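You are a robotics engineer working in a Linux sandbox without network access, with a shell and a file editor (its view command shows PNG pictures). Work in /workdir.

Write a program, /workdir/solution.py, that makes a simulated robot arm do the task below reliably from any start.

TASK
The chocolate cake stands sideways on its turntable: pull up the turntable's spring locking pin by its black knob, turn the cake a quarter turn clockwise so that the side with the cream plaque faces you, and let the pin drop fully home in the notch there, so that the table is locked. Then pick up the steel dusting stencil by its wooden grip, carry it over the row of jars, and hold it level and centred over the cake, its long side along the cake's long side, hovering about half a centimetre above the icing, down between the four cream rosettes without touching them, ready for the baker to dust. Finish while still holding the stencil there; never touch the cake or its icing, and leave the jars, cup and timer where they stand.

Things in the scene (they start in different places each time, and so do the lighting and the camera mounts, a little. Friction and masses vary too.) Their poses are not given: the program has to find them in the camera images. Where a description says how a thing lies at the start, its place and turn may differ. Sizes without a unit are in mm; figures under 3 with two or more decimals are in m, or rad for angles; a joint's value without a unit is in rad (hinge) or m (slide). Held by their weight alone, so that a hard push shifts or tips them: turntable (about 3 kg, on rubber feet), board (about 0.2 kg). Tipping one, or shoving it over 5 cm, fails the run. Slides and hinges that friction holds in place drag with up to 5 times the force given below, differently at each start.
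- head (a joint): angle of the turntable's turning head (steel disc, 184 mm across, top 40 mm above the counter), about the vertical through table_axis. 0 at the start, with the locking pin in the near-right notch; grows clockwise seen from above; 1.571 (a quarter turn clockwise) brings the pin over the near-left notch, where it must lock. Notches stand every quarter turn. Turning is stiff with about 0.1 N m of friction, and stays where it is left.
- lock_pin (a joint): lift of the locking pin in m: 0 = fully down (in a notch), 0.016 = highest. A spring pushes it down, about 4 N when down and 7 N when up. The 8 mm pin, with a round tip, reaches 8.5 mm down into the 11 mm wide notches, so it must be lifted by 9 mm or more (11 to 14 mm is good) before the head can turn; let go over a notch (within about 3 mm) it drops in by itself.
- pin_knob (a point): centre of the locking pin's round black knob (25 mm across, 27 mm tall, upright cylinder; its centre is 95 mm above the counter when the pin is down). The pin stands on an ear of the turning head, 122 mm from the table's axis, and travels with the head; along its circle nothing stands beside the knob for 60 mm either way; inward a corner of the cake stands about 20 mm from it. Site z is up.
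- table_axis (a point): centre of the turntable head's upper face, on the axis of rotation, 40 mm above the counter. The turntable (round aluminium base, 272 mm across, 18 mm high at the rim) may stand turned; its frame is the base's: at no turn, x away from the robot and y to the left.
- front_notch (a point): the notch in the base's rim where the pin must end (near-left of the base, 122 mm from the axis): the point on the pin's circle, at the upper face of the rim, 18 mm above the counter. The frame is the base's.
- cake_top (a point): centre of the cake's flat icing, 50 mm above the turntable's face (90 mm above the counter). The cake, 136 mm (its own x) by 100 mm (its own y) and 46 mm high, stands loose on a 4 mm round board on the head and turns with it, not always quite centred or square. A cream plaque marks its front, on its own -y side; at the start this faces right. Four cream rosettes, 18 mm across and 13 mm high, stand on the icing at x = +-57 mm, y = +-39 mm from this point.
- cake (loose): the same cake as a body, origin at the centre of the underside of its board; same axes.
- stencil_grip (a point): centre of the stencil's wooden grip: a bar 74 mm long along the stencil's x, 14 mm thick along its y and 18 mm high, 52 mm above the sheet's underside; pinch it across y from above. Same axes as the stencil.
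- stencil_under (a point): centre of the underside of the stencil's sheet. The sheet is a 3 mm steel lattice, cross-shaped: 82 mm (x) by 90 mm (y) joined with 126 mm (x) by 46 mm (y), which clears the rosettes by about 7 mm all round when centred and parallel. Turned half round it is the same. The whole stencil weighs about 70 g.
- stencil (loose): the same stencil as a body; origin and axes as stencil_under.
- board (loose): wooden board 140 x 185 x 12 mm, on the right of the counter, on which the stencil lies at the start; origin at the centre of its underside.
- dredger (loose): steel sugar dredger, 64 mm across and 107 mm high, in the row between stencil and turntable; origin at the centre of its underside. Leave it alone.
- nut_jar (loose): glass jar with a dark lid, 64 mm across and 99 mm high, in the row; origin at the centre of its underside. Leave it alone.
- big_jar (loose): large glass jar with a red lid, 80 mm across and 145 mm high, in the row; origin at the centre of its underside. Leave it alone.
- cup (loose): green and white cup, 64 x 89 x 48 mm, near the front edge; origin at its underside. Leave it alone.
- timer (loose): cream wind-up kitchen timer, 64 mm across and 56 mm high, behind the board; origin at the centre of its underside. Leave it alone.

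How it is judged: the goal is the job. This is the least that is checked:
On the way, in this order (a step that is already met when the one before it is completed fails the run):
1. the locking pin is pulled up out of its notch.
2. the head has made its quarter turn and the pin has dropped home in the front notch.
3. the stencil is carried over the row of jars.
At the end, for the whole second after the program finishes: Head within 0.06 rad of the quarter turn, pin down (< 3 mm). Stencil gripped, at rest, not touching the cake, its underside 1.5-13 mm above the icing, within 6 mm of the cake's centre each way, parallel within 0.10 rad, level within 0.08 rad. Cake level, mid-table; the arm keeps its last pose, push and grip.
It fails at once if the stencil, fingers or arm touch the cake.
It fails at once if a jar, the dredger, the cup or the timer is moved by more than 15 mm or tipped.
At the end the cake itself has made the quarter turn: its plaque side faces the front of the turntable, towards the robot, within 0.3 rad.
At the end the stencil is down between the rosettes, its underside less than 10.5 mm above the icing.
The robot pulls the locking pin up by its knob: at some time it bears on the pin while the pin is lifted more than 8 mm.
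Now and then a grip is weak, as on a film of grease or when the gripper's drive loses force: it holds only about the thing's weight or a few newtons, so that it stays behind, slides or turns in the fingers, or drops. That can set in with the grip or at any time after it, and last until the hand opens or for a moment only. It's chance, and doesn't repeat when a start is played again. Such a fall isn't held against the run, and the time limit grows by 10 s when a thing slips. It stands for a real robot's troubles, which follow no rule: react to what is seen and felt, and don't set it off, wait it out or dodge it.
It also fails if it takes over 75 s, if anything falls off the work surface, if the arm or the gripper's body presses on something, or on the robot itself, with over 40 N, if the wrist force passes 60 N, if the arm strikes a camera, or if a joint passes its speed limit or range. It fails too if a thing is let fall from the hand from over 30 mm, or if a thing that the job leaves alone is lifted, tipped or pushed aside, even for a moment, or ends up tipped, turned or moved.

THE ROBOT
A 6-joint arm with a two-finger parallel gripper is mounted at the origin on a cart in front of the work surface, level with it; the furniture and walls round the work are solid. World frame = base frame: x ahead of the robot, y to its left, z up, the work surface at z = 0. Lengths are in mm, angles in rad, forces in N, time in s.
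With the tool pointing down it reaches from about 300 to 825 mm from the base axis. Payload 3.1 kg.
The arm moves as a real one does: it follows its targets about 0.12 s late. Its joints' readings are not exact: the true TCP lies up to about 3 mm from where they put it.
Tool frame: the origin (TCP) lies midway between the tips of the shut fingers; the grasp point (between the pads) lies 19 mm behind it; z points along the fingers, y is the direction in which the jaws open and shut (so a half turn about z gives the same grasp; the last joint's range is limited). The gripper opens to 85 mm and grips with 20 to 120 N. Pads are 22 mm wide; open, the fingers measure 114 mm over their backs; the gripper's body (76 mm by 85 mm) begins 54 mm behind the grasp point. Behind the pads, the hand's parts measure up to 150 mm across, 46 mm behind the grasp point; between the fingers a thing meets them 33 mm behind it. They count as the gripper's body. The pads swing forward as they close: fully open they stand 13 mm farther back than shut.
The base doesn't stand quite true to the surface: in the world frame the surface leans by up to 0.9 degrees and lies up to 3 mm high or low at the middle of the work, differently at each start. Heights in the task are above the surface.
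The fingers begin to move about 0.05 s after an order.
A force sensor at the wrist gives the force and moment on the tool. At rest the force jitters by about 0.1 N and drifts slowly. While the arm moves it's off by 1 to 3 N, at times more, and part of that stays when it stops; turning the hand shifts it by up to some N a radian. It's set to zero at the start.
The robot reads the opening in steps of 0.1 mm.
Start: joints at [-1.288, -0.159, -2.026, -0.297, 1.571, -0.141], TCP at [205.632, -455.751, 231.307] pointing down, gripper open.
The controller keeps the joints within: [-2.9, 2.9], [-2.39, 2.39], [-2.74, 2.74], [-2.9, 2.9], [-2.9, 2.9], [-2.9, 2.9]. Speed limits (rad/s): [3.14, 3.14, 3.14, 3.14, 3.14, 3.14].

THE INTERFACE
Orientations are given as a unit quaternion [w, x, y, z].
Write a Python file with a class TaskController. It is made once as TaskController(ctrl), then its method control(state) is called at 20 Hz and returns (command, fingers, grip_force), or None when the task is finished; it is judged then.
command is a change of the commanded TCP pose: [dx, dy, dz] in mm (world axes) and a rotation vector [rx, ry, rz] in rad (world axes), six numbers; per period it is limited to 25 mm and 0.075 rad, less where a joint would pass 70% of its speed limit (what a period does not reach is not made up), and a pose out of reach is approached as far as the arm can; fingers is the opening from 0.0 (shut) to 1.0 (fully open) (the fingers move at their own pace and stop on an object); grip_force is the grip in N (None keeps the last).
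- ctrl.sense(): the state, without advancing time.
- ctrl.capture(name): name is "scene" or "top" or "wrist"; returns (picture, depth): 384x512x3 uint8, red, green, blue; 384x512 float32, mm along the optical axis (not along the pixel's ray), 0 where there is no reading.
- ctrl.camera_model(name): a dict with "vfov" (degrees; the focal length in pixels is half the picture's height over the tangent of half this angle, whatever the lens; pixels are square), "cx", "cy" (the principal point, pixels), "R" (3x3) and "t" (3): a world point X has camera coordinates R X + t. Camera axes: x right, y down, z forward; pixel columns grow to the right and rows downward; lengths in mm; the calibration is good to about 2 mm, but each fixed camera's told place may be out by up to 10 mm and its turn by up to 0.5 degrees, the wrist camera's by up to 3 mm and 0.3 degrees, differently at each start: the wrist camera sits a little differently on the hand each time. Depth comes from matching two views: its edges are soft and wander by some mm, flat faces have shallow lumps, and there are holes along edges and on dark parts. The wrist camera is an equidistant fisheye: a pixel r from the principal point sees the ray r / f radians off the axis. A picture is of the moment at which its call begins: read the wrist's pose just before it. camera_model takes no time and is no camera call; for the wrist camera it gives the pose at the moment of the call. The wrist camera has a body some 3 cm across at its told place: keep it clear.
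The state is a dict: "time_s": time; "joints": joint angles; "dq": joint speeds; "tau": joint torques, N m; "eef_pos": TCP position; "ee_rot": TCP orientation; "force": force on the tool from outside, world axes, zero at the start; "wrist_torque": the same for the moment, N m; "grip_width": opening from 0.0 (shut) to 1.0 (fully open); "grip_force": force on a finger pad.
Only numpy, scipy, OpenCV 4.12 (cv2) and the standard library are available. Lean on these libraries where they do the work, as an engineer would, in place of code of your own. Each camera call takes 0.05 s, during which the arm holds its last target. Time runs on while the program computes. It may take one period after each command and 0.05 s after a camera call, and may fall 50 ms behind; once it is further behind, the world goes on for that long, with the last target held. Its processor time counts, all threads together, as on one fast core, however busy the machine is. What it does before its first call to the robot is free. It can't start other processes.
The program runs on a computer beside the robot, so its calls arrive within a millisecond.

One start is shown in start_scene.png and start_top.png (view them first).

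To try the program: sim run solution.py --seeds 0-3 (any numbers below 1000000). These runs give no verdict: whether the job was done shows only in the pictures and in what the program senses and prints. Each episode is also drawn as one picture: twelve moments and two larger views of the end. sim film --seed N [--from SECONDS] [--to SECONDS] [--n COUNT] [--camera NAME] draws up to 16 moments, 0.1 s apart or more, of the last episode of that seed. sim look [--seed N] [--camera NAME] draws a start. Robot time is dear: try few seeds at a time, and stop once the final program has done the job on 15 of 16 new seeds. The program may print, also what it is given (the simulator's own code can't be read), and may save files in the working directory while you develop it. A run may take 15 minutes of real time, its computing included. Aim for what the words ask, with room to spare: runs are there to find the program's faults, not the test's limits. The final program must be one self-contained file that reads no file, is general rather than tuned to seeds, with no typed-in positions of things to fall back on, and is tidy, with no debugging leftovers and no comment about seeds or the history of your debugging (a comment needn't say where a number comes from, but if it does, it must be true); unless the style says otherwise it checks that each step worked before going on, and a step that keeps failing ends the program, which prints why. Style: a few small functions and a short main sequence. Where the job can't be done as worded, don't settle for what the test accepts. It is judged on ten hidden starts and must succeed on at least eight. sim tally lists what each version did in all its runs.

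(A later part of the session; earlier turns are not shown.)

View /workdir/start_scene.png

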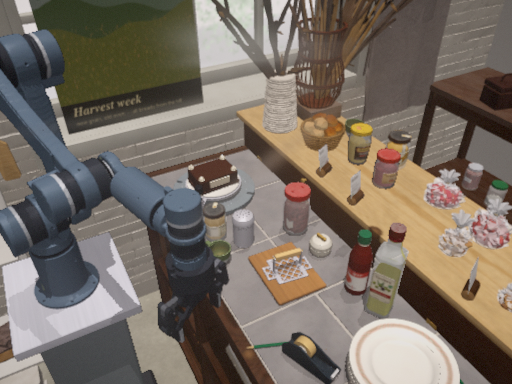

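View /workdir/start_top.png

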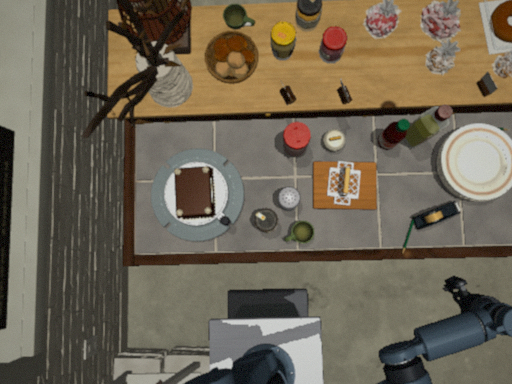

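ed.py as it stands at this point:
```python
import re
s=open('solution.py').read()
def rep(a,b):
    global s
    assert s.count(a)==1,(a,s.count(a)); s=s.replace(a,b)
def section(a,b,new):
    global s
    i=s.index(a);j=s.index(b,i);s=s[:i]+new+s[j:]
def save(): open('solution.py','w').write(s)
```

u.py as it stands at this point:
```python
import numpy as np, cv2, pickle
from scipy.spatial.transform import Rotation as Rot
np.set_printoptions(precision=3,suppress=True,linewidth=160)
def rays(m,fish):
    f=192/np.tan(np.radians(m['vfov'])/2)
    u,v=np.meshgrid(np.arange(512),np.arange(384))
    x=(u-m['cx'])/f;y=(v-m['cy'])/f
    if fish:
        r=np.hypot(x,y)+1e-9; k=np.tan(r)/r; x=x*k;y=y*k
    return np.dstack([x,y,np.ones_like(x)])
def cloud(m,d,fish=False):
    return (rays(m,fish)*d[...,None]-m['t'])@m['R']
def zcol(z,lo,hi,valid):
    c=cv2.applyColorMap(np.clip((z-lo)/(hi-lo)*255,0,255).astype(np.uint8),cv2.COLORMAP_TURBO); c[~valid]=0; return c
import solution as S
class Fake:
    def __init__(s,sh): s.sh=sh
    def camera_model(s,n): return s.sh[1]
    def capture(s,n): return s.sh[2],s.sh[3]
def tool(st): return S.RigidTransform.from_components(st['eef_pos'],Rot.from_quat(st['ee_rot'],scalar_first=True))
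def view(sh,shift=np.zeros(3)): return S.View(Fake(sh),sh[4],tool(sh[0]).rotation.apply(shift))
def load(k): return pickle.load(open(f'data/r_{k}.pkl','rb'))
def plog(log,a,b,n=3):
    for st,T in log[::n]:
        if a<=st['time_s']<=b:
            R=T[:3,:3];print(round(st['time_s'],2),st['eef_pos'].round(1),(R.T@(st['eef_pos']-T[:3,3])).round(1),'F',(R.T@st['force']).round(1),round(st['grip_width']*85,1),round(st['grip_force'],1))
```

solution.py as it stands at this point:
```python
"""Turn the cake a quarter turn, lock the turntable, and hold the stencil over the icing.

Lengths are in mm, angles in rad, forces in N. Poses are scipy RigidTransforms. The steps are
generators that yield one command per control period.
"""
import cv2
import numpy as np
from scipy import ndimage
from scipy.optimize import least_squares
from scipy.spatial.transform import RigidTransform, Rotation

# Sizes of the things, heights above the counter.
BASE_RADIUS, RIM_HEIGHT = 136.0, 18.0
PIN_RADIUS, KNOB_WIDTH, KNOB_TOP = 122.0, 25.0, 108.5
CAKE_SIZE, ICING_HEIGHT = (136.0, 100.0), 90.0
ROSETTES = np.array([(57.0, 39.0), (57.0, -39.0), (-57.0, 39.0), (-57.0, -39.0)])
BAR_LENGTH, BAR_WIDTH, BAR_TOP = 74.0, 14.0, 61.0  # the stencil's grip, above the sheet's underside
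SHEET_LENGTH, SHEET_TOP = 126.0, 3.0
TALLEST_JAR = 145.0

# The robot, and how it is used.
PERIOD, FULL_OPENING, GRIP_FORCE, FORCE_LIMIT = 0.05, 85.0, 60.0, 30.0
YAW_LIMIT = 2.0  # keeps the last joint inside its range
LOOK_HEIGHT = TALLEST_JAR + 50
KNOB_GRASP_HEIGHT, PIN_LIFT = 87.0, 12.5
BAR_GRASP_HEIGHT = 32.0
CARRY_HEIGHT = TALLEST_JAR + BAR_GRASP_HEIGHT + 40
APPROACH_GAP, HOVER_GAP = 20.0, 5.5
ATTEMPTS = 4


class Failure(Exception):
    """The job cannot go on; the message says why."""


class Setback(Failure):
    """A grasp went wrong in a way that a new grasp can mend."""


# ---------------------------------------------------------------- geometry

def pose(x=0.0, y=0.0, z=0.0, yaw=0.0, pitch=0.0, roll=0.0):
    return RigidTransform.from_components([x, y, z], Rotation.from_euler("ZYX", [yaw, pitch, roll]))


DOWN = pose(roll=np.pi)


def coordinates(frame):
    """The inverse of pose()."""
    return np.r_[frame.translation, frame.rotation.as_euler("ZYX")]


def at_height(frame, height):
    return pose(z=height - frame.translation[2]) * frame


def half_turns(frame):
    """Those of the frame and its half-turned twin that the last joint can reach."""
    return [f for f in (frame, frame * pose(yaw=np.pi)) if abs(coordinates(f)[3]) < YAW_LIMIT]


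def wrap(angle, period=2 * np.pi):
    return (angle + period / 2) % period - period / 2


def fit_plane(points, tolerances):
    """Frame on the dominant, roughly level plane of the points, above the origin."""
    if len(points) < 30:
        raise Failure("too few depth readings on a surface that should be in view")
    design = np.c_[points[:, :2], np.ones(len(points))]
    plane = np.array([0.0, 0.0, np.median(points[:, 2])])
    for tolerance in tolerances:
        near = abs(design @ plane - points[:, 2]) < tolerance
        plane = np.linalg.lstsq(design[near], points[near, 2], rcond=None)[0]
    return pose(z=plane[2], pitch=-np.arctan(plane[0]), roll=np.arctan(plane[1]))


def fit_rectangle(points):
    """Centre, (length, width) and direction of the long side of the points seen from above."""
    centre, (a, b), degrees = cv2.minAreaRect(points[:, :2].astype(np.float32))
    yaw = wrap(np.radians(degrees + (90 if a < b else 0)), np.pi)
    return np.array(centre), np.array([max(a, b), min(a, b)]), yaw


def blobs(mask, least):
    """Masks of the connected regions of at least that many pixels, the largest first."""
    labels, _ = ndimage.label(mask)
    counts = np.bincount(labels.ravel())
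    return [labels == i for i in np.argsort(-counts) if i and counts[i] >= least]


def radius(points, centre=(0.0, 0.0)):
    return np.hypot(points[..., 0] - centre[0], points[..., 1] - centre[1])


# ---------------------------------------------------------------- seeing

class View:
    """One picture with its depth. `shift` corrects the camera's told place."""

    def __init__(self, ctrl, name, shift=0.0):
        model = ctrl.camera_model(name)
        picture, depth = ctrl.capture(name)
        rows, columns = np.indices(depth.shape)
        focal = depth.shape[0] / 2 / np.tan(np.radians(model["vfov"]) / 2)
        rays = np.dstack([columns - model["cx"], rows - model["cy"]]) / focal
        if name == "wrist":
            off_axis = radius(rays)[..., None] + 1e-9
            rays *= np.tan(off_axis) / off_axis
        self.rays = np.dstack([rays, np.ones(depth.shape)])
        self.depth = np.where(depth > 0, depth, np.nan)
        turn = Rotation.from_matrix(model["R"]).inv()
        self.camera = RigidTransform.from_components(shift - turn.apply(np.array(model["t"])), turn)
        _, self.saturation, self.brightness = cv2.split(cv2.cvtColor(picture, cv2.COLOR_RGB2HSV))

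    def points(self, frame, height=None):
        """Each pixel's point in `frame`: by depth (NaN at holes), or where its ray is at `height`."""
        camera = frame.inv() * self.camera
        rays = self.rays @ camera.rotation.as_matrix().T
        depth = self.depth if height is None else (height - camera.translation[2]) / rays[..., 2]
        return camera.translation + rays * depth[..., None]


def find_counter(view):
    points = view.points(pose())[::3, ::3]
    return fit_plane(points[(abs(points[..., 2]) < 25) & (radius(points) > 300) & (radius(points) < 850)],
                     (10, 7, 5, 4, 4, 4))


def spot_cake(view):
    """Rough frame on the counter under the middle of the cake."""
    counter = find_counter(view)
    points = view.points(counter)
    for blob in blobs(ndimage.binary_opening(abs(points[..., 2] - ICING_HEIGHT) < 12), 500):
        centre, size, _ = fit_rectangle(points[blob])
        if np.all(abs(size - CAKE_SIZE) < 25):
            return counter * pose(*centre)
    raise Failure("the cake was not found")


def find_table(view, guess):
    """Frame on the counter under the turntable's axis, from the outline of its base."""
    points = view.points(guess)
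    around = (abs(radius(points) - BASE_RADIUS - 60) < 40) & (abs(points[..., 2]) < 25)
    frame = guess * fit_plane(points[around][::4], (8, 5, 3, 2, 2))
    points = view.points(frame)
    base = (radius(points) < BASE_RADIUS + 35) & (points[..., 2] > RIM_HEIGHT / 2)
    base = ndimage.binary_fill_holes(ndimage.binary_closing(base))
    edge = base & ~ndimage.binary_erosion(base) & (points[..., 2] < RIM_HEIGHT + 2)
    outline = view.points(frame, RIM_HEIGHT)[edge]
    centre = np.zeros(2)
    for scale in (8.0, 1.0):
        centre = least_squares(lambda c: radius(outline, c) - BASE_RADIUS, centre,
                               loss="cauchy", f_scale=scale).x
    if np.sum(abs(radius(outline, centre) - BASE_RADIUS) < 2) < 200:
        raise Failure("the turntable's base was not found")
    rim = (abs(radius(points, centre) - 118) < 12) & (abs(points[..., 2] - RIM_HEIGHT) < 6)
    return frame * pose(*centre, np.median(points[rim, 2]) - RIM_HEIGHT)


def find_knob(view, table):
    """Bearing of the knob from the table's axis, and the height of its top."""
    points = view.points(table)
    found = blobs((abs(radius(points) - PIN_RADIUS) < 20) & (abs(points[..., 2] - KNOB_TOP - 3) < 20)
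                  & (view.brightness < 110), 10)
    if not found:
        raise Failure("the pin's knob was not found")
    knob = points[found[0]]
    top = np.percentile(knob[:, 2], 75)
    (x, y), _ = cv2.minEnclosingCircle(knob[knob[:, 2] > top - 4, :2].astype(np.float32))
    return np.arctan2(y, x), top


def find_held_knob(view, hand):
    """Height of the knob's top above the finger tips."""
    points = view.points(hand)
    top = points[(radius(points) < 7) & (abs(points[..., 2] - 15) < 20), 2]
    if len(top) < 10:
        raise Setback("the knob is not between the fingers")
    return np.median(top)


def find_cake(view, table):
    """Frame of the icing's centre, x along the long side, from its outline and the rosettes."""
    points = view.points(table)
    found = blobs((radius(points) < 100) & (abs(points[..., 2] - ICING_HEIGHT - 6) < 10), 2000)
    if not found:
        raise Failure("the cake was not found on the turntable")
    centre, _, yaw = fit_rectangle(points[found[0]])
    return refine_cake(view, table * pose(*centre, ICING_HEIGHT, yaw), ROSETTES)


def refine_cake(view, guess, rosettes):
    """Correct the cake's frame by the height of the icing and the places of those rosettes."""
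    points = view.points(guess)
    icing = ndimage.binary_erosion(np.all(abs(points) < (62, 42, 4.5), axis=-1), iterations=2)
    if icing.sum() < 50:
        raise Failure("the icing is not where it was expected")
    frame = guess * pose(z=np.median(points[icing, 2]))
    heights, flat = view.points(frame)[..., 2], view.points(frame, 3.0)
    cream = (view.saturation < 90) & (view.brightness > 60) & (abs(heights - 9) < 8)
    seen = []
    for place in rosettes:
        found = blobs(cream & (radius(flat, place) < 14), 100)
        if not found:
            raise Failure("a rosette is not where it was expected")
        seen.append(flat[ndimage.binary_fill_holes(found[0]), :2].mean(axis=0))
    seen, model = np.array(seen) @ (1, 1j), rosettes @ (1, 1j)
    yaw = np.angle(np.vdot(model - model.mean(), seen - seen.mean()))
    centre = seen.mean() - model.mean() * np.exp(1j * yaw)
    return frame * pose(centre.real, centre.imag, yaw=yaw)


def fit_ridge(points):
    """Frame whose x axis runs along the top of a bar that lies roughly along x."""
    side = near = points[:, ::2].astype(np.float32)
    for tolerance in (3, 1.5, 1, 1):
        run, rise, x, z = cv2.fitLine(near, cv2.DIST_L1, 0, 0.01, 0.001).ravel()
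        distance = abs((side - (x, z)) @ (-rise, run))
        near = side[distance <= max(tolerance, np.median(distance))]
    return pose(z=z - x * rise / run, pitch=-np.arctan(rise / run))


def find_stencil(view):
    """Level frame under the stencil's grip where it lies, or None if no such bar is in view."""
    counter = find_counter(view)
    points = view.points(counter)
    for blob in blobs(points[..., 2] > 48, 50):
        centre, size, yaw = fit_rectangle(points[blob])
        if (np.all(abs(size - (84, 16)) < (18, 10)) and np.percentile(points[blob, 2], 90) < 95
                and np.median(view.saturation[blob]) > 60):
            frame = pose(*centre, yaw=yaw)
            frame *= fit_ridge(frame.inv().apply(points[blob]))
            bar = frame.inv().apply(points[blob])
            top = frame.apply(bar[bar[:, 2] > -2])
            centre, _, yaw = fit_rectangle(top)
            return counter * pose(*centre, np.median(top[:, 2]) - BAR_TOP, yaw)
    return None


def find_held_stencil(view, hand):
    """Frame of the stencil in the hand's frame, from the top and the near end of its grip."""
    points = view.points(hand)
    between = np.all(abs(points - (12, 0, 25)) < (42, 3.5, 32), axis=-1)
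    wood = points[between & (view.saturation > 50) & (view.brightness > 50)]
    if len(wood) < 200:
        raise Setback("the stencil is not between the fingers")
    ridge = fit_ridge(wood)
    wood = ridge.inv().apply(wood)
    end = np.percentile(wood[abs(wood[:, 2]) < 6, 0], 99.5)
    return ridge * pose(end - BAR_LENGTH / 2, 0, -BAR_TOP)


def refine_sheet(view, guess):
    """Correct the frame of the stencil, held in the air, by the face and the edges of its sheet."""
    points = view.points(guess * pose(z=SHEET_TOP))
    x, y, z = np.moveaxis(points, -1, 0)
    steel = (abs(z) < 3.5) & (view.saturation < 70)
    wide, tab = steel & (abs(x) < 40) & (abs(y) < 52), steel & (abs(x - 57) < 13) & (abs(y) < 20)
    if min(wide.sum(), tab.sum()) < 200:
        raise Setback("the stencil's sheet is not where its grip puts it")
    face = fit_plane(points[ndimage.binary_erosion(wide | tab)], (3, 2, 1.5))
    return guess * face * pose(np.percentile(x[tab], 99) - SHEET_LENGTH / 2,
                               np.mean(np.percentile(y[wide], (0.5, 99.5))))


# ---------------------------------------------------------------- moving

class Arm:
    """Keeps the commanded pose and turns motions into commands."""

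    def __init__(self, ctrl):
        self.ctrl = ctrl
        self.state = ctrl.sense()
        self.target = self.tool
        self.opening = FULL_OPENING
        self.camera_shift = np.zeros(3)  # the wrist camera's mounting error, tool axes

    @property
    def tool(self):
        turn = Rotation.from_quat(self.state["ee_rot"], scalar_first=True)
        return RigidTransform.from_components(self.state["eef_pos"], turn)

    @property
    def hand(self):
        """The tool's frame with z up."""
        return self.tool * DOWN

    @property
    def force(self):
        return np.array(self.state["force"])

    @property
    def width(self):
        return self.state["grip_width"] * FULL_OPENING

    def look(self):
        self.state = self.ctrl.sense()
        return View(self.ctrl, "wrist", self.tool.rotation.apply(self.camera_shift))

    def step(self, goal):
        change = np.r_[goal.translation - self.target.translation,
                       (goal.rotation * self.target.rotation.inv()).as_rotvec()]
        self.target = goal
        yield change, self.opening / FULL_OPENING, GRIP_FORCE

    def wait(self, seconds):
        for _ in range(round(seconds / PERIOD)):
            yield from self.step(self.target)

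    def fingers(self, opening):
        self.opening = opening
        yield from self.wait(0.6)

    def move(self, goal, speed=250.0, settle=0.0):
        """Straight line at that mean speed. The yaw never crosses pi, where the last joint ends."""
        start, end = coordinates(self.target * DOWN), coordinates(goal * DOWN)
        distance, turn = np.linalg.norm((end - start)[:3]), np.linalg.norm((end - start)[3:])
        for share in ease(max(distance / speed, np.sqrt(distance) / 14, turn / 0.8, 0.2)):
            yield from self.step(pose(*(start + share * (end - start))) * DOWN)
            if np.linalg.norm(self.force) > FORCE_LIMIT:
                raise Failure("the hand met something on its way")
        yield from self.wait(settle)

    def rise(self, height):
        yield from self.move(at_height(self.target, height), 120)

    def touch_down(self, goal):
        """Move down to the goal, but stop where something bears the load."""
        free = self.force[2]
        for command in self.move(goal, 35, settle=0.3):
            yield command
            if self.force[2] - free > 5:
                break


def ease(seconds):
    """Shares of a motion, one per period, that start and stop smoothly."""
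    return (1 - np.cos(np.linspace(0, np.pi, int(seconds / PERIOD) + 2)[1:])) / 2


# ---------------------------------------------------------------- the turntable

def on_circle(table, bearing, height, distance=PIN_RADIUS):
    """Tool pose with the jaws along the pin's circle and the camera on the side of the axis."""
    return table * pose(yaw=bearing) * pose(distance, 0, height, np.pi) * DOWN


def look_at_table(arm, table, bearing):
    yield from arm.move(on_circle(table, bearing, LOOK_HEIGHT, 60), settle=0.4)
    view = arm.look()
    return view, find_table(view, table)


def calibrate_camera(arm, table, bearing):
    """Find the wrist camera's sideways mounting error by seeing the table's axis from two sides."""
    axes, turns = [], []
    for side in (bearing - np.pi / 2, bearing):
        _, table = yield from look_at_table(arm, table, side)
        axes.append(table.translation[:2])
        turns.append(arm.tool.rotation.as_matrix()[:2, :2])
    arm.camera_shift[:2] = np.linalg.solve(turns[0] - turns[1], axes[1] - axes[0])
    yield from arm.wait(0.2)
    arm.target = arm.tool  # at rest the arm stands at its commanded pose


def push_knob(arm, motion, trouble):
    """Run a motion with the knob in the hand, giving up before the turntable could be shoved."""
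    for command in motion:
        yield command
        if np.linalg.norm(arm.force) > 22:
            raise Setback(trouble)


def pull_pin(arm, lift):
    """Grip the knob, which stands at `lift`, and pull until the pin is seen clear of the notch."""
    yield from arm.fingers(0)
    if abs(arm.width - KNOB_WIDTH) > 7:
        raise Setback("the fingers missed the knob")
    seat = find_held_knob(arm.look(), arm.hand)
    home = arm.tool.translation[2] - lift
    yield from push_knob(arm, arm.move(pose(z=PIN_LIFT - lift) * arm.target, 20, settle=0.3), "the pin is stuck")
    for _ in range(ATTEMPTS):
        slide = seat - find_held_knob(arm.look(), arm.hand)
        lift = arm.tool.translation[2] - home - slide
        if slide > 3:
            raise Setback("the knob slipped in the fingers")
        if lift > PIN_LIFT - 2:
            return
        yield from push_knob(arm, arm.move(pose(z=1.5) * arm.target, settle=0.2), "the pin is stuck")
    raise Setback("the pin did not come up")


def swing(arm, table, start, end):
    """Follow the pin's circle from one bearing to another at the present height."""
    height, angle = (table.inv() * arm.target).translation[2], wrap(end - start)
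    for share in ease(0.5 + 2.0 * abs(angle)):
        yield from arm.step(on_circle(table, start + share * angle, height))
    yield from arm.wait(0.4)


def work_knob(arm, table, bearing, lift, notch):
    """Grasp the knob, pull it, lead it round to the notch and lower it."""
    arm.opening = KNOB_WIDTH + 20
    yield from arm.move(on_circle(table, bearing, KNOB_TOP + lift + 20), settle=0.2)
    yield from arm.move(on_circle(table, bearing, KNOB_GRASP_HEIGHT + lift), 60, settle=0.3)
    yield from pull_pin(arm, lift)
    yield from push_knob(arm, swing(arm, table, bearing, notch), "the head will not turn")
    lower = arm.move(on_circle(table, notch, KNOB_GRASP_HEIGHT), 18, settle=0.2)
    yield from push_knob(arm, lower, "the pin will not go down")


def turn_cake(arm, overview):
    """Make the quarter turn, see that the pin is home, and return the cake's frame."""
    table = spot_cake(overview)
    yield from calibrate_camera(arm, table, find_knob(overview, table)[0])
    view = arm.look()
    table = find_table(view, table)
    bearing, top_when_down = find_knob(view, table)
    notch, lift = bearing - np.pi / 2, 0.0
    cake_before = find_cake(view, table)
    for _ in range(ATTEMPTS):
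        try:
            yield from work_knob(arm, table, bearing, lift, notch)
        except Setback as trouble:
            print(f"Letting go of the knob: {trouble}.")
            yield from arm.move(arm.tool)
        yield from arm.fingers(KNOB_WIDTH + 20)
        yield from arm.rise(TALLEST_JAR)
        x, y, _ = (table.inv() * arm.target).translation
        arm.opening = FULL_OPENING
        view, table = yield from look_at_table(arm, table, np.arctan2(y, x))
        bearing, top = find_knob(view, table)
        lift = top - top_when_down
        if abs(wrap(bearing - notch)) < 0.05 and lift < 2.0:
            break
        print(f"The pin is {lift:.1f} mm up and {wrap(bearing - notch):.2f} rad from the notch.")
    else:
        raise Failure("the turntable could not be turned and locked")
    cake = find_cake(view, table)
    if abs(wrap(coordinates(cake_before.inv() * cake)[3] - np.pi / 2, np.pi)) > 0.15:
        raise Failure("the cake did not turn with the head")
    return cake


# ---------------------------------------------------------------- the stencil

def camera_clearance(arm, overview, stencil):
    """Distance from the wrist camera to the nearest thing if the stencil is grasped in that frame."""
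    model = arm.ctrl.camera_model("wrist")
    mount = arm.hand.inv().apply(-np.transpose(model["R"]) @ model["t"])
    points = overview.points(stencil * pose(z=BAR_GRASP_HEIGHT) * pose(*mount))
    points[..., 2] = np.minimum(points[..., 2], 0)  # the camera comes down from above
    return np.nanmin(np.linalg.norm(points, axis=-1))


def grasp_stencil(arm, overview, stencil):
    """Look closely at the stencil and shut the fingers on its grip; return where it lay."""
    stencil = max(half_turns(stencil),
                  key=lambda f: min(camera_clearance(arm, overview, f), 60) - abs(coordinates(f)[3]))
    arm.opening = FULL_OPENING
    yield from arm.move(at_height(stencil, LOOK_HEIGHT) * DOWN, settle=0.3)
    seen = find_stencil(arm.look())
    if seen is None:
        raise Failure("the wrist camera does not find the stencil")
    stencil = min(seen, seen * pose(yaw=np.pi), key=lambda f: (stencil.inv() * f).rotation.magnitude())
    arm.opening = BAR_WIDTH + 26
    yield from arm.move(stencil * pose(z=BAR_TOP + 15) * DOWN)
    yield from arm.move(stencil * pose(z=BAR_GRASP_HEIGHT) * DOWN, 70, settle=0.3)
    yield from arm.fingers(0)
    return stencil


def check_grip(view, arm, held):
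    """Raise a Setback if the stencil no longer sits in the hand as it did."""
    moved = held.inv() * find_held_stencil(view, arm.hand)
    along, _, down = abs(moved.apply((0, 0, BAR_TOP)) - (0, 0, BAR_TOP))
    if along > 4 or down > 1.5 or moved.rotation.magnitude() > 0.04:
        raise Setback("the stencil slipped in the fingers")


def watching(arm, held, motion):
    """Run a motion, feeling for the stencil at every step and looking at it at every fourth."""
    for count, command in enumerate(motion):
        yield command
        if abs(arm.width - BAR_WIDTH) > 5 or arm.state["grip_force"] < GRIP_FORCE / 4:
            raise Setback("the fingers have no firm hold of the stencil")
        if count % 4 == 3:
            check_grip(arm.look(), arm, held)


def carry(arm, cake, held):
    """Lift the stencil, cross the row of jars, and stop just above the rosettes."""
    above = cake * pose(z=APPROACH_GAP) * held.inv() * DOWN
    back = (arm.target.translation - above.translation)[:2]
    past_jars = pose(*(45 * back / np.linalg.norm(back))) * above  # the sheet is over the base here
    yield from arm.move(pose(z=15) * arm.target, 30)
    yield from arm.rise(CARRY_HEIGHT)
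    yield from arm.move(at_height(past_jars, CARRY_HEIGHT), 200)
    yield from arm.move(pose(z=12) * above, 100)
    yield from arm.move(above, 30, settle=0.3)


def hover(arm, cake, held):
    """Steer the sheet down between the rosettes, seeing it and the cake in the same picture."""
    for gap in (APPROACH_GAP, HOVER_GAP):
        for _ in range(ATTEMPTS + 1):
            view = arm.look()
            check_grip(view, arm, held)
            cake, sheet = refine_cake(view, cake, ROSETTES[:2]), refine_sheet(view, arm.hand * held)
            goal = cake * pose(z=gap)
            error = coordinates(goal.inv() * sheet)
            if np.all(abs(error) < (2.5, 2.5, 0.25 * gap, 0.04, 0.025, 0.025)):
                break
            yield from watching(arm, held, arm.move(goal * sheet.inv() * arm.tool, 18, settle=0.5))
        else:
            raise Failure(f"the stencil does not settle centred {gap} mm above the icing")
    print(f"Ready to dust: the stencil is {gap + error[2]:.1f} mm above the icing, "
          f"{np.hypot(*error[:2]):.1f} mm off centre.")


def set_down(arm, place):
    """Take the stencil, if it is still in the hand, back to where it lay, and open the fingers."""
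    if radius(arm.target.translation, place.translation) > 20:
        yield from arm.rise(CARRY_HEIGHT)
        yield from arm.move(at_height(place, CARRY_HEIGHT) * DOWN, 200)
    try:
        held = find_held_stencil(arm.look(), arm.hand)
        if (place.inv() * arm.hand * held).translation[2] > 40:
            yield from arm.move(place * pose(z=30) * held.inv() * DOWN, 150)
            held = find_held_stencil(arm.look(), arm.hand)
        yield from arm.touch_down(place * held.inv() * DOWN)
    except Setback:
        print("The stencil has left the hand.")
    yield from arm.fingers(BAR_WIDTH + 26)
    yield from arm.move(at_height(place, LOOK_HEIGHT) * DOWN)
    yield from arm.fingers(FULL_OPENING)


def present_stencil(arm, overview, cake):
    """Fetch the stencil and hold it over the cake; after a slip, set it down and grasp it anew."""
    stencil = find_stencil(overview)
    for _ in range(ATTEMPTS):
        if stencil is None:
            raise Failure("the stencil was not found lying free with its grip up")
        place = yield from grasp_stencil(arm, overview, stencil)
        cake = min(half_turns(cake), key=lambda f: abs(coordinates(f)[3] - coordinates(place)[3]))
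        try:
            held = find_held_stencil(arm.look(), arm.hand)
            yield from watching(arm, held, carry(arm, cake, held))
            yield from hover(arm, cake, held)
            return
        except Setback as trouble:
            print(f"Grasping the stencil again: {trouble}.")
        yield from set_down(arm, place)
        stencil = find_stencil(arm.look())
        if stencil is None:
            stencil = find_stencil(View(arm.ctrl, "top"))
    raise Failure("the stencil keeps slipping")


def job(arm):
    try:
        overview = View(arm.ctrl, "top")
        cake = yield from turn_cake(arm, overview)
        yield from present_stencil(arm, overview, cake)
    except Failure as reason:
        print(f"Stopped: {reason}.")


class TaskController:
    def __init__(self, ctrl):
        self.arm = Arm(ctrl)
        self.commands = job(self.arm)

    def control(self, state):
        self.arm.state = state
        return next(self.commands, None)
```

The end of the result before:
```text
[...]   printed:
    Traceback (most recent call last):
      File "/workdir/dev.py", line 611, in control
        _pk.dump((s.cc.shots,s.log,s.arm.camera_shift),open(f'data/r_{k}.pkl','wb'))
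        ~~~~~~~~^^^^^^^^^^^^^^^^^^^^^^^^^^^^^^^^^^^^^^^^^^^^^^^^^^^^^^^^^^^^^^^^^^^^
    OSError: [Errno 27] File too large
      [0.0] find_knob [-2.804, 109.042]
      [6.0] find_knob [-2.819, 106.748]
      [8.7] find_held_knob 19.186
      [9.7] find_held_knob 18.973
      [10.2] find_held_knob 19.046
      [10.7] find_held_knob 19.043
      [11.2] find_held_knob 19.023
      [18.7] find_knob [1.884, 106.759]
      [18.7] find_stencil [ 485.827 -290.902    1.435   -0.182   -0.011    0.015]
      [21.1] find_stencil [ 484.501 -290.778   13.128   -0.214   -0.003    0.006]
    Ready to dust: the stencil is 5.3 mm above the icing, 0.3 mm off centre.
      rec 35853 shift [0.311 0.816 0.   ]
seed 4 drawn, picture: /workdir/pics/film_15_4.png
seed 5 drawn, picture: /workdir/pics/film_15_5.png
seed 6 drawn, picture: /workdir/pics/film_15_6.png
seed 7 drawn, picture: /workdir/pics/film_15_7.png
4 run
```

```bash
cd /workdir; rm data/r_7718.pkl data/r_9831.pkl data/r_41988.pkl data/r_35853.pkl; cat > e3.py <<'E'
from ed import *
rep("wood[abs(wood[:, 2]) < 6, 0], 99.5)","wood[abs(wood[:, 2]) < 4, 0], 99.5)")
section('def push_knob','def turn_cake','''def lead_knob(arm, table, bearings, heights, seconds):
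    """Lead the gripped knob from one bearing and hand height to another.

    The arm sags under the pin's spring, so the height is steered by its reading. Gives up before
    the turntable could be shoved.
    """
    extra = (table.inv() * arm.target).translation[2] - heights[0]
    shares = np.r_[ease(seconds), np.ones(10)]
    for share, due in zip(shares, np.r_[np.zeros(LAG_PERIODS), shares]):
        sag = np.interp(due, (0, 1), heights) - (table.inv() * arm.tool).translation[2]
        extra = np.clip(extra + 0.12 * sag, -4, 8)
        yield from arm.step(on_circle(table, bearings[0] + share * wrap(bearings[1] - bearings[0]),
                                      np.interp(share, (0, 1), heights) + extra))
        force = arm.tool.rotation.inv().apply(arm.force)
        if abs(force[1]) > 14 or np.linalg.norm(force) > 24:
            raise Setback("it resists too much")


def work_knob(arm, table, bearing, lift, notch):
    """Grasp the knob, which stands at `lift`, pull it, lead it round to the notch and lower it."""
    down, start, up = KNOB_GRASP_HEIGHT + np.array([2.0, lift, PIN_LIFT])
    arm.opening = KNOB_WIDTH + 20
    yield from arm.move(on_circle(table, bearing, start + 42), settle=0.2)
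    yield from arm.move(on_circle(table, bearing, start), 60, settle=0.3)
    yield from arm.fingers(0)
    if abs(arm.width - KNOB_WIDTH) > 7:
        raise Setback("the fingers missed it")
    seat = find_held_knob(arm.look(), arm.hand)
    yield from lead_knob(arm, table, (bearing, bearing), (start, up), 0.8)
    slide = seat - find_held_knob(arm.look(), arm.hand)
    if slide > 2.5:
        raise Setback("it slipped in the fingers")
    if (table.inv() * arm.tool).translation[2] - slide < up - 3:
        raise Setback("the pin did not come clear of the notch")
    yield from lead_knob(arm, table, (bearing, notch), (up, up), 0.5 + 2.0 * abs(wrap(notch - bearing)))
    yield from lead_knob(arm, table, (notch, notch), (up, down), 0.6)


''')
rep('raise Setback("the knob is not between the fingers")','raise Setback("it is not between the fingers")')
rep("YAW_LIMIT = 2.0","LAG_PERIODS = 4  # from a command until the readings show it\nYAW_LIMIT = 2.0")
rep("60.0, 30.0","60.0, 35.0")
save()
s=open('rec.txt').read()
s=s.replace("_pk.dump((s.cc.shots,","_pk.dump((s.cc.shots[:1]+s.cc.shots[-9:],").replace("'find_knob find_stencil find_held_knob'","'find_stencil'")
s=s.replace("class _C:","""_HELD=[]
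_fh=find_held_stencil
def find_held_stencil(v,h):
    r=_fh(v,h);_HELD.append(np.r_[_NOW[0],r.apply((0,0,BAR_TOP))[::2],coordinates(r)[4],h.translation]);return r
def _si(s,m):
    Exception.__init__(s,m);print(f'  [{_NOW[0]:.2f}] SETBACK',m);print(np.array(_HELD[-5:]))
Setback.__init__=_si
class _C:""").replace("'shift',s.arm.camera_shift)","'shift',s.arm.camera_shift,'held ptp',np.ptp(np.array(_HELD or [[0]*4])[-25:,1:4],axis=0))")
open('rec.txt','w').write(s)
E
python3 e3.py; cat solution.py rec.txt > dev.py; sim run dev.py --seeds 8-13
```

```text
seed 8: ran (32.52 s, 0.27 s of it while the program computed)
  peaks (forces smoothed over 0.04 s; joint_speed as a share of its limit): {'wrist_N': 13.45, 'joint_speed': 0.47}
  printed:
      [17.4] find_stencil [ 459.803 -292.943    8.169    0.127    0.006   -0.   ]
      [20.0] find_stencil [ 466.721 -288.973   15.023    0.094    0.006   -0.01 ]
    Ready to dust: the stencil is 5.6 mm above the icing, 0.4 mm off centre.
      rec 16265 shift [0.893 0.671 0.   ] held ptp [0.52  0.106 0.006]
seed 9: ran (32.63 s, 0.43 s of it while the program computed)
  peaks (forces smoothed over 0.04 s; joint_speed as a share of its limit): {'wrist_N': 13.8, 'joint_speed': 0.48}
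  printed:
      [17.7] find_stencil [ 490.585 -225.106    9.207    0.166    0.009   -0.005]
      [20.1] find_stencil [ 488.982 -227.915   15.681    0.096    0.007   -0.011]
    Ready to dust: the stencil is 5.2 mm above the icing, 0.5 mm off centre.
      rec 4323 shift [-0.322 -1.308  0.   ] held ptp [0.371 0.116 0.006]
seed 10: ran (32.57 s, 0.23 s of it while the program computed)
  peaks (forces smoothed over 0.04 s; joint_speed as a share of its limit): {'wrist_N': 13.9, 'joint_speed': 0.5}
  printed:
      [17.8] find_stencil [ 583.021 -228.79     4.299    0.689   -0.       0.016]
      [20.2] find_stencil [ 589.934 -230.105   12.264    0.766    0.006    0.008]
    Ready to dust: the stencil is 5.2 mm above the icing, 0.7 mm off centre.
      rec 22097 shift [1.757 2.759 0.   ] held ptp [0.452 0.095 0.007]
seed 11: ran (32.53 s, 0.28 s of it while the program computed)
  peaks (forces smoothed over 0.04 s; joint_speed as a share of its limit): {'wrist_N': 13.55, 'joint_speed': 0.43}
  printed:
      [17.6] find_stencil [ 441.366 -269.826   -1.797   -0.978   -0.005   -0.002]
      [20.0] find_stencil [ 457.995 -269.455   10.291   -0.923   -0.011   -0.006]
    Ready to dust: the stencil is 5.4 mm above the icing, 0.1 mm off centre.
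      rec 21411 shift [ 3.192 -1.849  0.   ] held ptp [0.422 0.114 0.005]
seed 12: ran (32.83 s, 0.18 s of it while the program computed)
  peaks (forces smoothed over 0.04 s; joint_speed as a share of its limit): {'wrist_N': 19.28, 'joint_speed': 0.5}
  printed:
      [15.06] SETBACK it resists too much
    []
    Letting go of the knob: it resists too much.
      [17.5] find_stencil [ 477.488 -308.584    4.113    0.156   -0.012   -0.005]
      [20.2] find_stencil [ 483.25  -313.411   19.384    0.206   -0.007   -0.013]
    Ready to dust: the stencil is 5.2 mm above the icing, 1.1 mm off centre.
      rec 32636 shift [-0.918  0.61   0.   ] held ptp [0.472 0.151 0.007]
seed 13: ran (32.99 s, 0.49 s of it while the program computed)
  peaks (forces smoothed over 0.04 s; joint_speed as a share of its limit): {'wrist_N': 14.85, 'joint_speed': 0.43}
  printed:
      [17.9] find_stencil [ 562.564 -213.089   11.523    0.019    0.       0.005]
      [20.4] find_stencil [ 558.736 -216.734   15.029    0.202    0.005   -0.003]
    Ready to dust: the stencil is 5.2 mm above the icing, 0.9 mm off centre.
      rec 4060 shift [-0.312 -1.793  0.   ] held ptp [0.447 0.162 0.009]
seed 8 drawn, picture: /workdir/pics/film_21_8.png
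seed 9 drawn, picture: /workdir/pics/film_21_9.png
seed 10 drawn, picture: /workdir/pics/film_21_10.png
seed 11 drawn, picture: /workdir/pics/film_21_11.png
seed 12 drawn, picture: /workdir/pics/film_21_12.png
seed 13 drawn, picture: /workdir/pics/film_21_13.png
6 run
```

```bash
cd /workdir; python3 -c "
from u import *
sh,log,shift=load(32636)
plog(log,8,16.5,2)
print()
sh,log,shift=load(22097)
plog(log,8.5,16.5,4)
rows=[]
for k in (16265,4323,22097,21411,32636,4060):
    sh,log,shift=load(k);rows.append(cv2.resize(sh[-1][2][40:320,130:430,::-1],None,fx=2,fy=2))
cv2.imwrite('m.png',np.vstack([np.hstack(rows[:3]),np.hstack(rows[3:])]))
"
```

View /workdir/m.png

```text
8.06 [445.8 129.7  92.3] [ 0.  -1.  -0.7] F [-0.2 -0.1  0.1] 44.9 0.0
8.16 [446.  129.7  91.8] [ 0.2 -0.9 -0.3] F [-0.1 -0.1 -0.2] 44.9 0.0
8.26 [446.  129.7  91.7] [ 0.2 -0.9 -0.1] F [ 0.   0.1 -0.2] 44.9 0.0
8.36 [446.  129.7  91.6] [ 0.2 -0.9  0. ] F [-0.1 -0.  -0.2] 39.2 0.0
8.46 [446.  129.6  91.5] [ 0.1 -0.9  0.1] F [ 0.9 -0.3 -0.7] 24.3 3.2
8.56 [446.1 129.5  91.7] [ 0.2 -0.7 -0.1] F [-2.  -0.9 -4.7] 21.9 58.7
8.66 [446.1 129.5  91.7] [ 0.2 -0.7 -0.1] F [-1.9 -1.2 -4.6] 21.9 58.7
8.76 [446.1 129.5  91.7] [ 0.2 -0.7 -0.1] F [-1.8 -1.  -4.5] 21.9 58.7
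8.86 [446.1 129.5  91.7] [ 0.2 -0.7 -0.1] F [-1.9 -1.2 -4.6] 21.9 58.7
9.01 [446.1 129.5  91.7] [ 0.2 -0.7  0.7] F [-2.  -1.  -4.6] 21.9 58.7
9.11 [446.1 129.5  91.7] [ 0.2 -0.7  2.3] F [-1.9 -1.1 -4.6] 21.9 58.7
9.21 [446.  129.5  91.7] [ 0.1 -0.7  4.5] F [-0.2 -0.4 -5.4] 21.9 58.8
9.31 [444.6 130.8  91.8] [-0.4 -2.6  7. ] F [9.5 2.8 4.4] 21.9 58.9
9.41 [444.1 130.7  93.6] [-0.8 -2.9  8.1] F [12.4  3.9  5.3] 21.9 59.0
9.51 [443.7 130.7  95.9] [-1.1 -3.   8.2] F [12.5  4.   5.5] 21.9 59.0
9.61 [443.6 130.8  98.4] [-1.1 -3.1  7.4] F [13.   3.6  5.5] 21.9 59.0
9.71 [443.6 130.8 100.5] [-1.1 -3.1  6.2] F [13.   3.7  6.2] 21.9 59.0
9.81 [443.5 130.8 101.8] [-1.1 -3.1  5.3] F [13.5  3.5  6.5] 21.9 59.0
9.91 [443.5 130.8 102.5] [-1.2 -3.1  5.1] F [13.6  3.7  6.7] 21.9 59.0
10.01 [443.5 130.8 102.9] [-1.2 -3.1  4.9] F [13.8  3.5  6.6] 21.9 59.0
10.11 [443.5 130.8 103.2] [-1.2 -3.1  4.8] F [13.9  3.6  6.9] 21.9 59.0
10.21 [443.5 130.8 103.5] [-1.2 -3.1  4.7] F [14.   3.7  6.9] 21.9 59.0
10.36 [443.5 130.8 103.7] [-1.2 -2.7  4.6] F [14.1  3.6  6.9] 21.9 59.0
10.46 [443.4 130.8 103.8] [-1.3 -1.7  4.6] F [13.2  2.9  6.7] 21.9 59.0
10.56 [443.2 130.8 103.8] [-1.5 -0.   4.6] F [11.8  2.6  6.7] 21.9 59.0
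10.66 [442.9 131.3 104.1] [-1.4  1.8  4.3] F [10.3  1.3  6.7] 21.9 59.0
10.76 [442.1 132.9 104.4] [-1.2  3.2  3.9] F [6.3 1.6 6.9] 21.9 59.0
10.86 [441.2 134.8 104.7] [-0.9  4.9  3.4] F [3.5 0.7 6.9] 21.9 59.0
10.96 [439.6 137.3 104.7] [-0.9  6.4  3.2] F [3.9 0.3 6.8] 21.9 59.0
11.06 [437.6 140.8 104.4] [-0.9  7.4  3.3] F [4.6 1.  6.7] 21.9 59.0
11.16 [435.5 144.8 104.2] [-0.9  8.3  3.3] F [4.7 1.  7.4] 21.9 59.0
11.26 [433.3 149.5 104. ] [-0.9  9.3  3.4] F [4.3 0.2 6.8] 21.9 59.1
11.36 [431.1 154.6 103.8] [-0.8 10.3  3.5] F [ 4.3 -0.7  7.4] 21.9 59.1
11.46 [429.  160.3 103.8] [-0.8 11.2  3.4] F [ 4.4 -0.1  7.1] 21.9 59.1
11.56 [426.9 166.5 104. ] [-0.9 11.9  3. ] F [ 8.4 -0.7  6.5] 21.9 59.1
11.66 [424.8 172.9 104.5] [-1.3 13.   2.2] F [14.9 -1.4  5.8] 21.9 59.1
11.76 [422.5 179.6 103.4] [-2.3 14.1  3.2] F [11.  -2.9  7.8] 21.9 59.1
11.86 [421.6 186.9 103.1] [-2.1 14.9  3.4] F [10.3 -2.7  8.1] 21.9 59.1
11.96 [421.2 194.4 102.8] [-2.  15.7  3.7] F [ 9.2 -3.1  6.7] 21.9 59.2
12.06 [421.2 202.1 102.5] [-1.9 16.5  4.1] F [ 8.5 -2.6  6.1] 21.9 59.2
12.16 [421.7 210.1 102.3] [-1.8 16.8  4.4] F [ 7.6 -3.3  6.3] 21.9 59.2
12.26 [422.7 218.2 102.2] [-1.7 17.1  4.7] F [ 5.3 -2.6  5.9] 21.9 59.2
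12.36 [424.4 226.3 102.1] [-1.6 17.1  4.9] F [ 5.1 -2.8  7.3] 21.9 59.2
12.46 [426.6 234.4 102.2] [-1.5 16.8  5. ] F [ 2.7 -2.8  7.3] 21.9 59.2
12.56 [429.3 242.2 102.3] [-1.5 16.3  5. ] F [ 1.8 -2.8  7.1] 21.9 59.2
12.66 [432.4 249.7 102.5] [-1.5 15.8  4.9] F [ 0.8 -1.4  6.6] 21.9 59.2
12.76 [435.7 256.5 102.4] [-1.5 15.4  5. ] F [ 0.6 -1.6  6.3] 21.9 59.2
12.86 [439.3 262.9 102.4] [-1.5 14.9  5.1] F [ 0.9 -1.   6.2] 21.9 59.2
12.96 [443.1 268.6 102.4] [-1.5 14.4  5.2] F [ 0.  -1.3  7.1] 21.9 59.2
13.06 [447.  273.9 102.5] [-1.5 13.7  5.3] F [ 0.6 -1.6  7.2] 21.9 59.2
13.16 [450.8 278.6 102.5] [-1.5 13.   5.4] F [ 0.1 -1.3  6.9] 21.9 59.2
13.26 [454.5 282.8 102.6] [-1.5 12.2  5.4] F [ 0.2 -1.1  6.7] 21.9 59.2
13.36 [458.  286.4 102.6] [-1.5 11.3  5.4] F [-0.3 -2.2  7.2] 21.9 59.2
13.46 [461.2 289.4 102.7] [-1.6 10.4  5.5] F [-0.3 -0.9  7.2] 21.9 59.2
13.56 [464.1 292.  102.7] [-1.6  9.4  5.5] F [-0.  -0.9  6.6] 21.9 59.2
13.66 [467.  294.4 103.5] [-1.6  7.7  4.7] F [-0.6  0.3  7.6] 21.9 59.1
13.76 [469.9 296.6 104.8] [-1.6  5.4  3. ] F [-0.8  0.6  7.4] 21.9 59.1
13.86 [472.  298.2 105.4] [-1.7  3.6  1.8] F [-1.2  1.6  6.8] 21.9 59.0
13.96 [473.3 299.1 105.6] [-1.6  2.1  1.1] F [-1.4  1.8  7.5] 21.9 59.0
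14.06 [473.8 299.4 105.3] [-1.7  1.5  0.8] F [-1.2  1.8  7.3] 21.9 59.1
14.16 [473.9 299.5 104.8] [-1.7  1.4  0.9] F [-1.5  1.6  7.2] 21.9 59.1
14.26 [474.1 299.6 104.5] [-1.7  1.2  0.8] F [-1.3  2.   7.3] 21.9 59.1
14.36 [474.5 299.9 104.6] [-1.7  0.7  0.3] F [-1.4  2.6  7.3] 21.9 59.1
14.46 [474.7 300.  104.5] [-1.6  0.3 -0.2] F [-1.6  2.7  7.2] 21.9 59.1
14.56 [475.  300.2 104.4] [-1.6  0.1 -1.7] F [-1.7  3.2  7.1] 21.9 59.1
14.66 [475.4 300.5 103.8] [-1.6 -0.4 -3.7] F [-2.3  4.2  6.9] 21.9 59.1
14.76 [476.2 300.9 102.6] [-1.6 -1.3 -5.4] F [-2.2  5.3  6.7] 21.9 59.2
14.86 [477.  301.4 100.8] [-1.5 -2.2 -6.4] F [-2.7  6.6  6. ] 21.9 59.3
14.96 [477.5 301.7  98.6] [-1.5 -2.8 -6.1] F [-2.6  7.7  5.1] 21.9 59.5
15.06 [478.  302.1  97.5] [-1.4 -3.1 -4.9] F [-3.2 14.4 -4.4] 21.9 60.7
15.16 [478.2 302.3  97.1] [-0.6 -1.5 -1.5] F [-3.4 17.9 -8.1] 21.9 61.2
15.26 [478.2 302.3  97.1] [-0.  -0.3  0.4] F [-3.3 17.7 -7.6] 21.9 61.1
15.36 [478.3 302.3  97.1] [-0.  -0.3  0.4] F [-3.1 17.7 -7.4] 21.9 61.1
15.46 [479.2 303.7  98.6] [-0.6 -1.9 -1.1] F [-0.6 -0.7 -1. ] 35.1 0.0
15.56 [479.5 303.2  98.6] [-0.  -1.8 -1.1] F [-0.2  0.3 -0.4] 44.9 0.0
15.66 [479.7 302.6  98.4] [ 0.6 -1.7 -0.9] F [-0.1  0.4 -0.5] 44.9 0.0
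15.76 [480.  302.   98.3] [ 1.2 -1.7 -0.8] F [-0.4  0.3  0.3] 44.9 0.0
15.86 [480.4 301.4  98.3] [ 1.9 -1.6 -0.8] F [-0.3  0.4  0.1] 44.9 0.0
15.96 [480.6 300.7  98.2] [ 2.6 -1.3  3.9] F [-0.2  0.2 -0.6] 44.9 0.0
16.06 [479.7 299.2  98. ] [ 3.1  0.5 16. ] F [0.6 0.1 0.4] 44.9 0.0
16.16 [477.  299.3 103.6] [ 1.3  2.8 25. ] F [-0.1  0.4  1.2] 44.9 0.0
16.26 [477.3 300.1 117.5] [ 0.9  2.  23. ] F [-0.9  0.1 -0.7] 44.9 0.0
16.36 [477.7 300.5 131.5] [ 0.9  1.3 13.5] F [-0.4 -0.2 -0.6] 44.9 0.0
16.46 [478.  300.9 140.9] [-2.7  0.6  7.2] F [ 0.  -0.1 -0.4] 44.9 0.0

8.65 [498.4 105.7  91.2] [-0.1 -0.2 -0.1] F [-1.9 -2.  -5.6] 22.2 58.6
8.85 [498.4 105.7  91.2] [-0.1 -0.2 -0. ] F [-1.9 -2.  -5.6] 22.2 58.6
9.1 [498.4 105.7  91.2] [-0.1 -0.2  2.3] F [-2.  -2.  -5.7] 22.2 58.6
9.3 [497.6 105.8  91.3] [-0.3 -0.9  7.1] F [ 2.   4.3 -0. ] 22.2 58.7
9.5 [495.6 106.7  94.7] [-0.3 -3.2  9.4] F [3.8 6.1 5. ] 22.2 58.9
9.7 [495.6 106.7  99.7] [-0.3 -3.2  7.3] F [4.6 6.3 6.2] 22.2 59.0
9.9 [495.5 106.7 101.7] [-0.4 -3.3  6.2] F [5.2 6.5 6.7] 22.2 59.0
10.1 [495.4 106.7 102.6] [-0.4 -3.4  5.9] F [5.2 6.4 6.9] 22.2 59.0
10.35 [495.4 106.7 103.1] [-0.4 -3.1  5.7] F [5.3 6.6 7.1] 22.2 59.0
10.55 [495.4 106.7 104. ] [-0.4 -0.3  4.9] F [4.9 5.8 7.3] 22.2 59.0
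10.75 [494.3 107.5 106. ] [-0.1  4.   2. ] F [1.  3.1 6.8] 22.2 59.1
10.95 [488.5 110.5 106. ] [-0.2  5.6  0.8] F [4.1 3.6 8.4] 22.2 59.1
11.15 [480.9 115.2 105. ] [-0.2  7.2  1. ] F [4.1 4.2 6.8] 22.2 59.1
11.35 [472.2 121.5 104.6] [-0.2  8.9  1.1] F [4.6 3.5 6.5] 22.2 59.1
11.55 [462.8 130.  104.4] [-0.1 10.5  1. ] F [5.7 2.2 7.1] 22.2 59.1
11.75 [453.3 140.6 104.4] [-0.1 11.7  0.9] F [5.5 2.2 7.3] 22.2 59.1
11.95 [444.7 152.7 104.5] [-0.1 13.1  0.8] F [6.7 2.8 6.7] 22.2 59.1
12.15 [437.3 166.7 104.4] [-0.1 13.9  0.9] F [7.1 2.1 6.7] 22.2 59.2
12.35 [431.6 181.6 104.7] [-0.2 14.3  0.6] F [9.4 0.3 7.3] 22.2 59.2
12.55 [427.4 196.2 104.8] [-1.  15.   0.1] F [10.2 -1.2  7.4] 22.2 59.3
12.75 [425.8 211.2 104.3] [-1.1 14.7  0.7] F [ 9.5 -2.2  6.7] 22.2 59.4
12.95 [426.  225.  103.9] [-1.1 14.   1.4] F [ 7.3 -2.3  6.3] 22.2 59.5
13.15 [427.6 237.6 103.9] [-1.2 12.6  1.8] F [ 3.6 -2.1  7.1] 22.2 59.5
13.35 [430.  248.2 104.2] [-1.4 10.5  1.7] F [ 2.6 -1.2  6.8] 22.2 59.4
13.55 [432.5 256.5 104.5] [-1.5  8.2  1.6] F [ 2.2 -0.6  6.7] 22.2 59.4
13.75 [434.9 262.8 104.7] [-1.7  5.   1.4] F [0.7 0.2 6.9] 22.2 59.3
13.95 [436.6 266.7 104.7] [-1.7  1.6  1.2] F [-1.2  2.1  7.1] 22.2 59.2
14.15 [437.2 267.8 104.8] [-1.6  0.4  1.1] F [-1.7  3.1  7. ] 22.2 59.2
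14.35 [437.3 268.1 104.9] [-1.6  0.   0.8] F [-2.3  3.5  7. ] 22.2 59.2
14.55 [437.4 268.1 104.8] [-1.6 -0.1 -0.7] F [-2.4  3.7  7. ] 22.2 59.2
14.75 [437.8 269.  103.1] [-1.6 -1.  -4. ] F [-3.8  3.7  6.6] 22.2 59.3
14.95 [438.9 270.6  99.7] [-1.2 -3.  -4.8] F [-10.    6.1   5.5] 22.2 59.4
15.15 [438.9 270.7  96.4] [-1.2 -3.  -2.6] F [-10.2   6.6   4.8] 22.2 59.5
15.35 [439.  270.7  95.3] [-1.2 -3.1 -2.3] F [-10.9   6.6   4.5] 22.2 59.5
15.55 [439.  270.8  94.7] [-1.2 -3.1 -2. ] F [-10.9   6.6   4.5] 22.2 59.6
15.75 [442.2 269.3  96.3] [ 2.3 -3.1 -3.7] F [-0.1  1.2  2. ] 42.9 0.0
15.95 [441.  268.9  95.4] [ 1.5 -2.2 -2.7] F [ 0.3  0.1 -0. ] 44.9 0.0
16.15 [439.8 268.   93.9] [ 0.7 -0.9 -0.2] F [ 0.4  0.2 -0. ] 44.9 0.0
16.35 [437.3 266.8  93.9] [-0.9  1.2 21.3] F [0.2 0.3 0.9] 44.9 0.0
```

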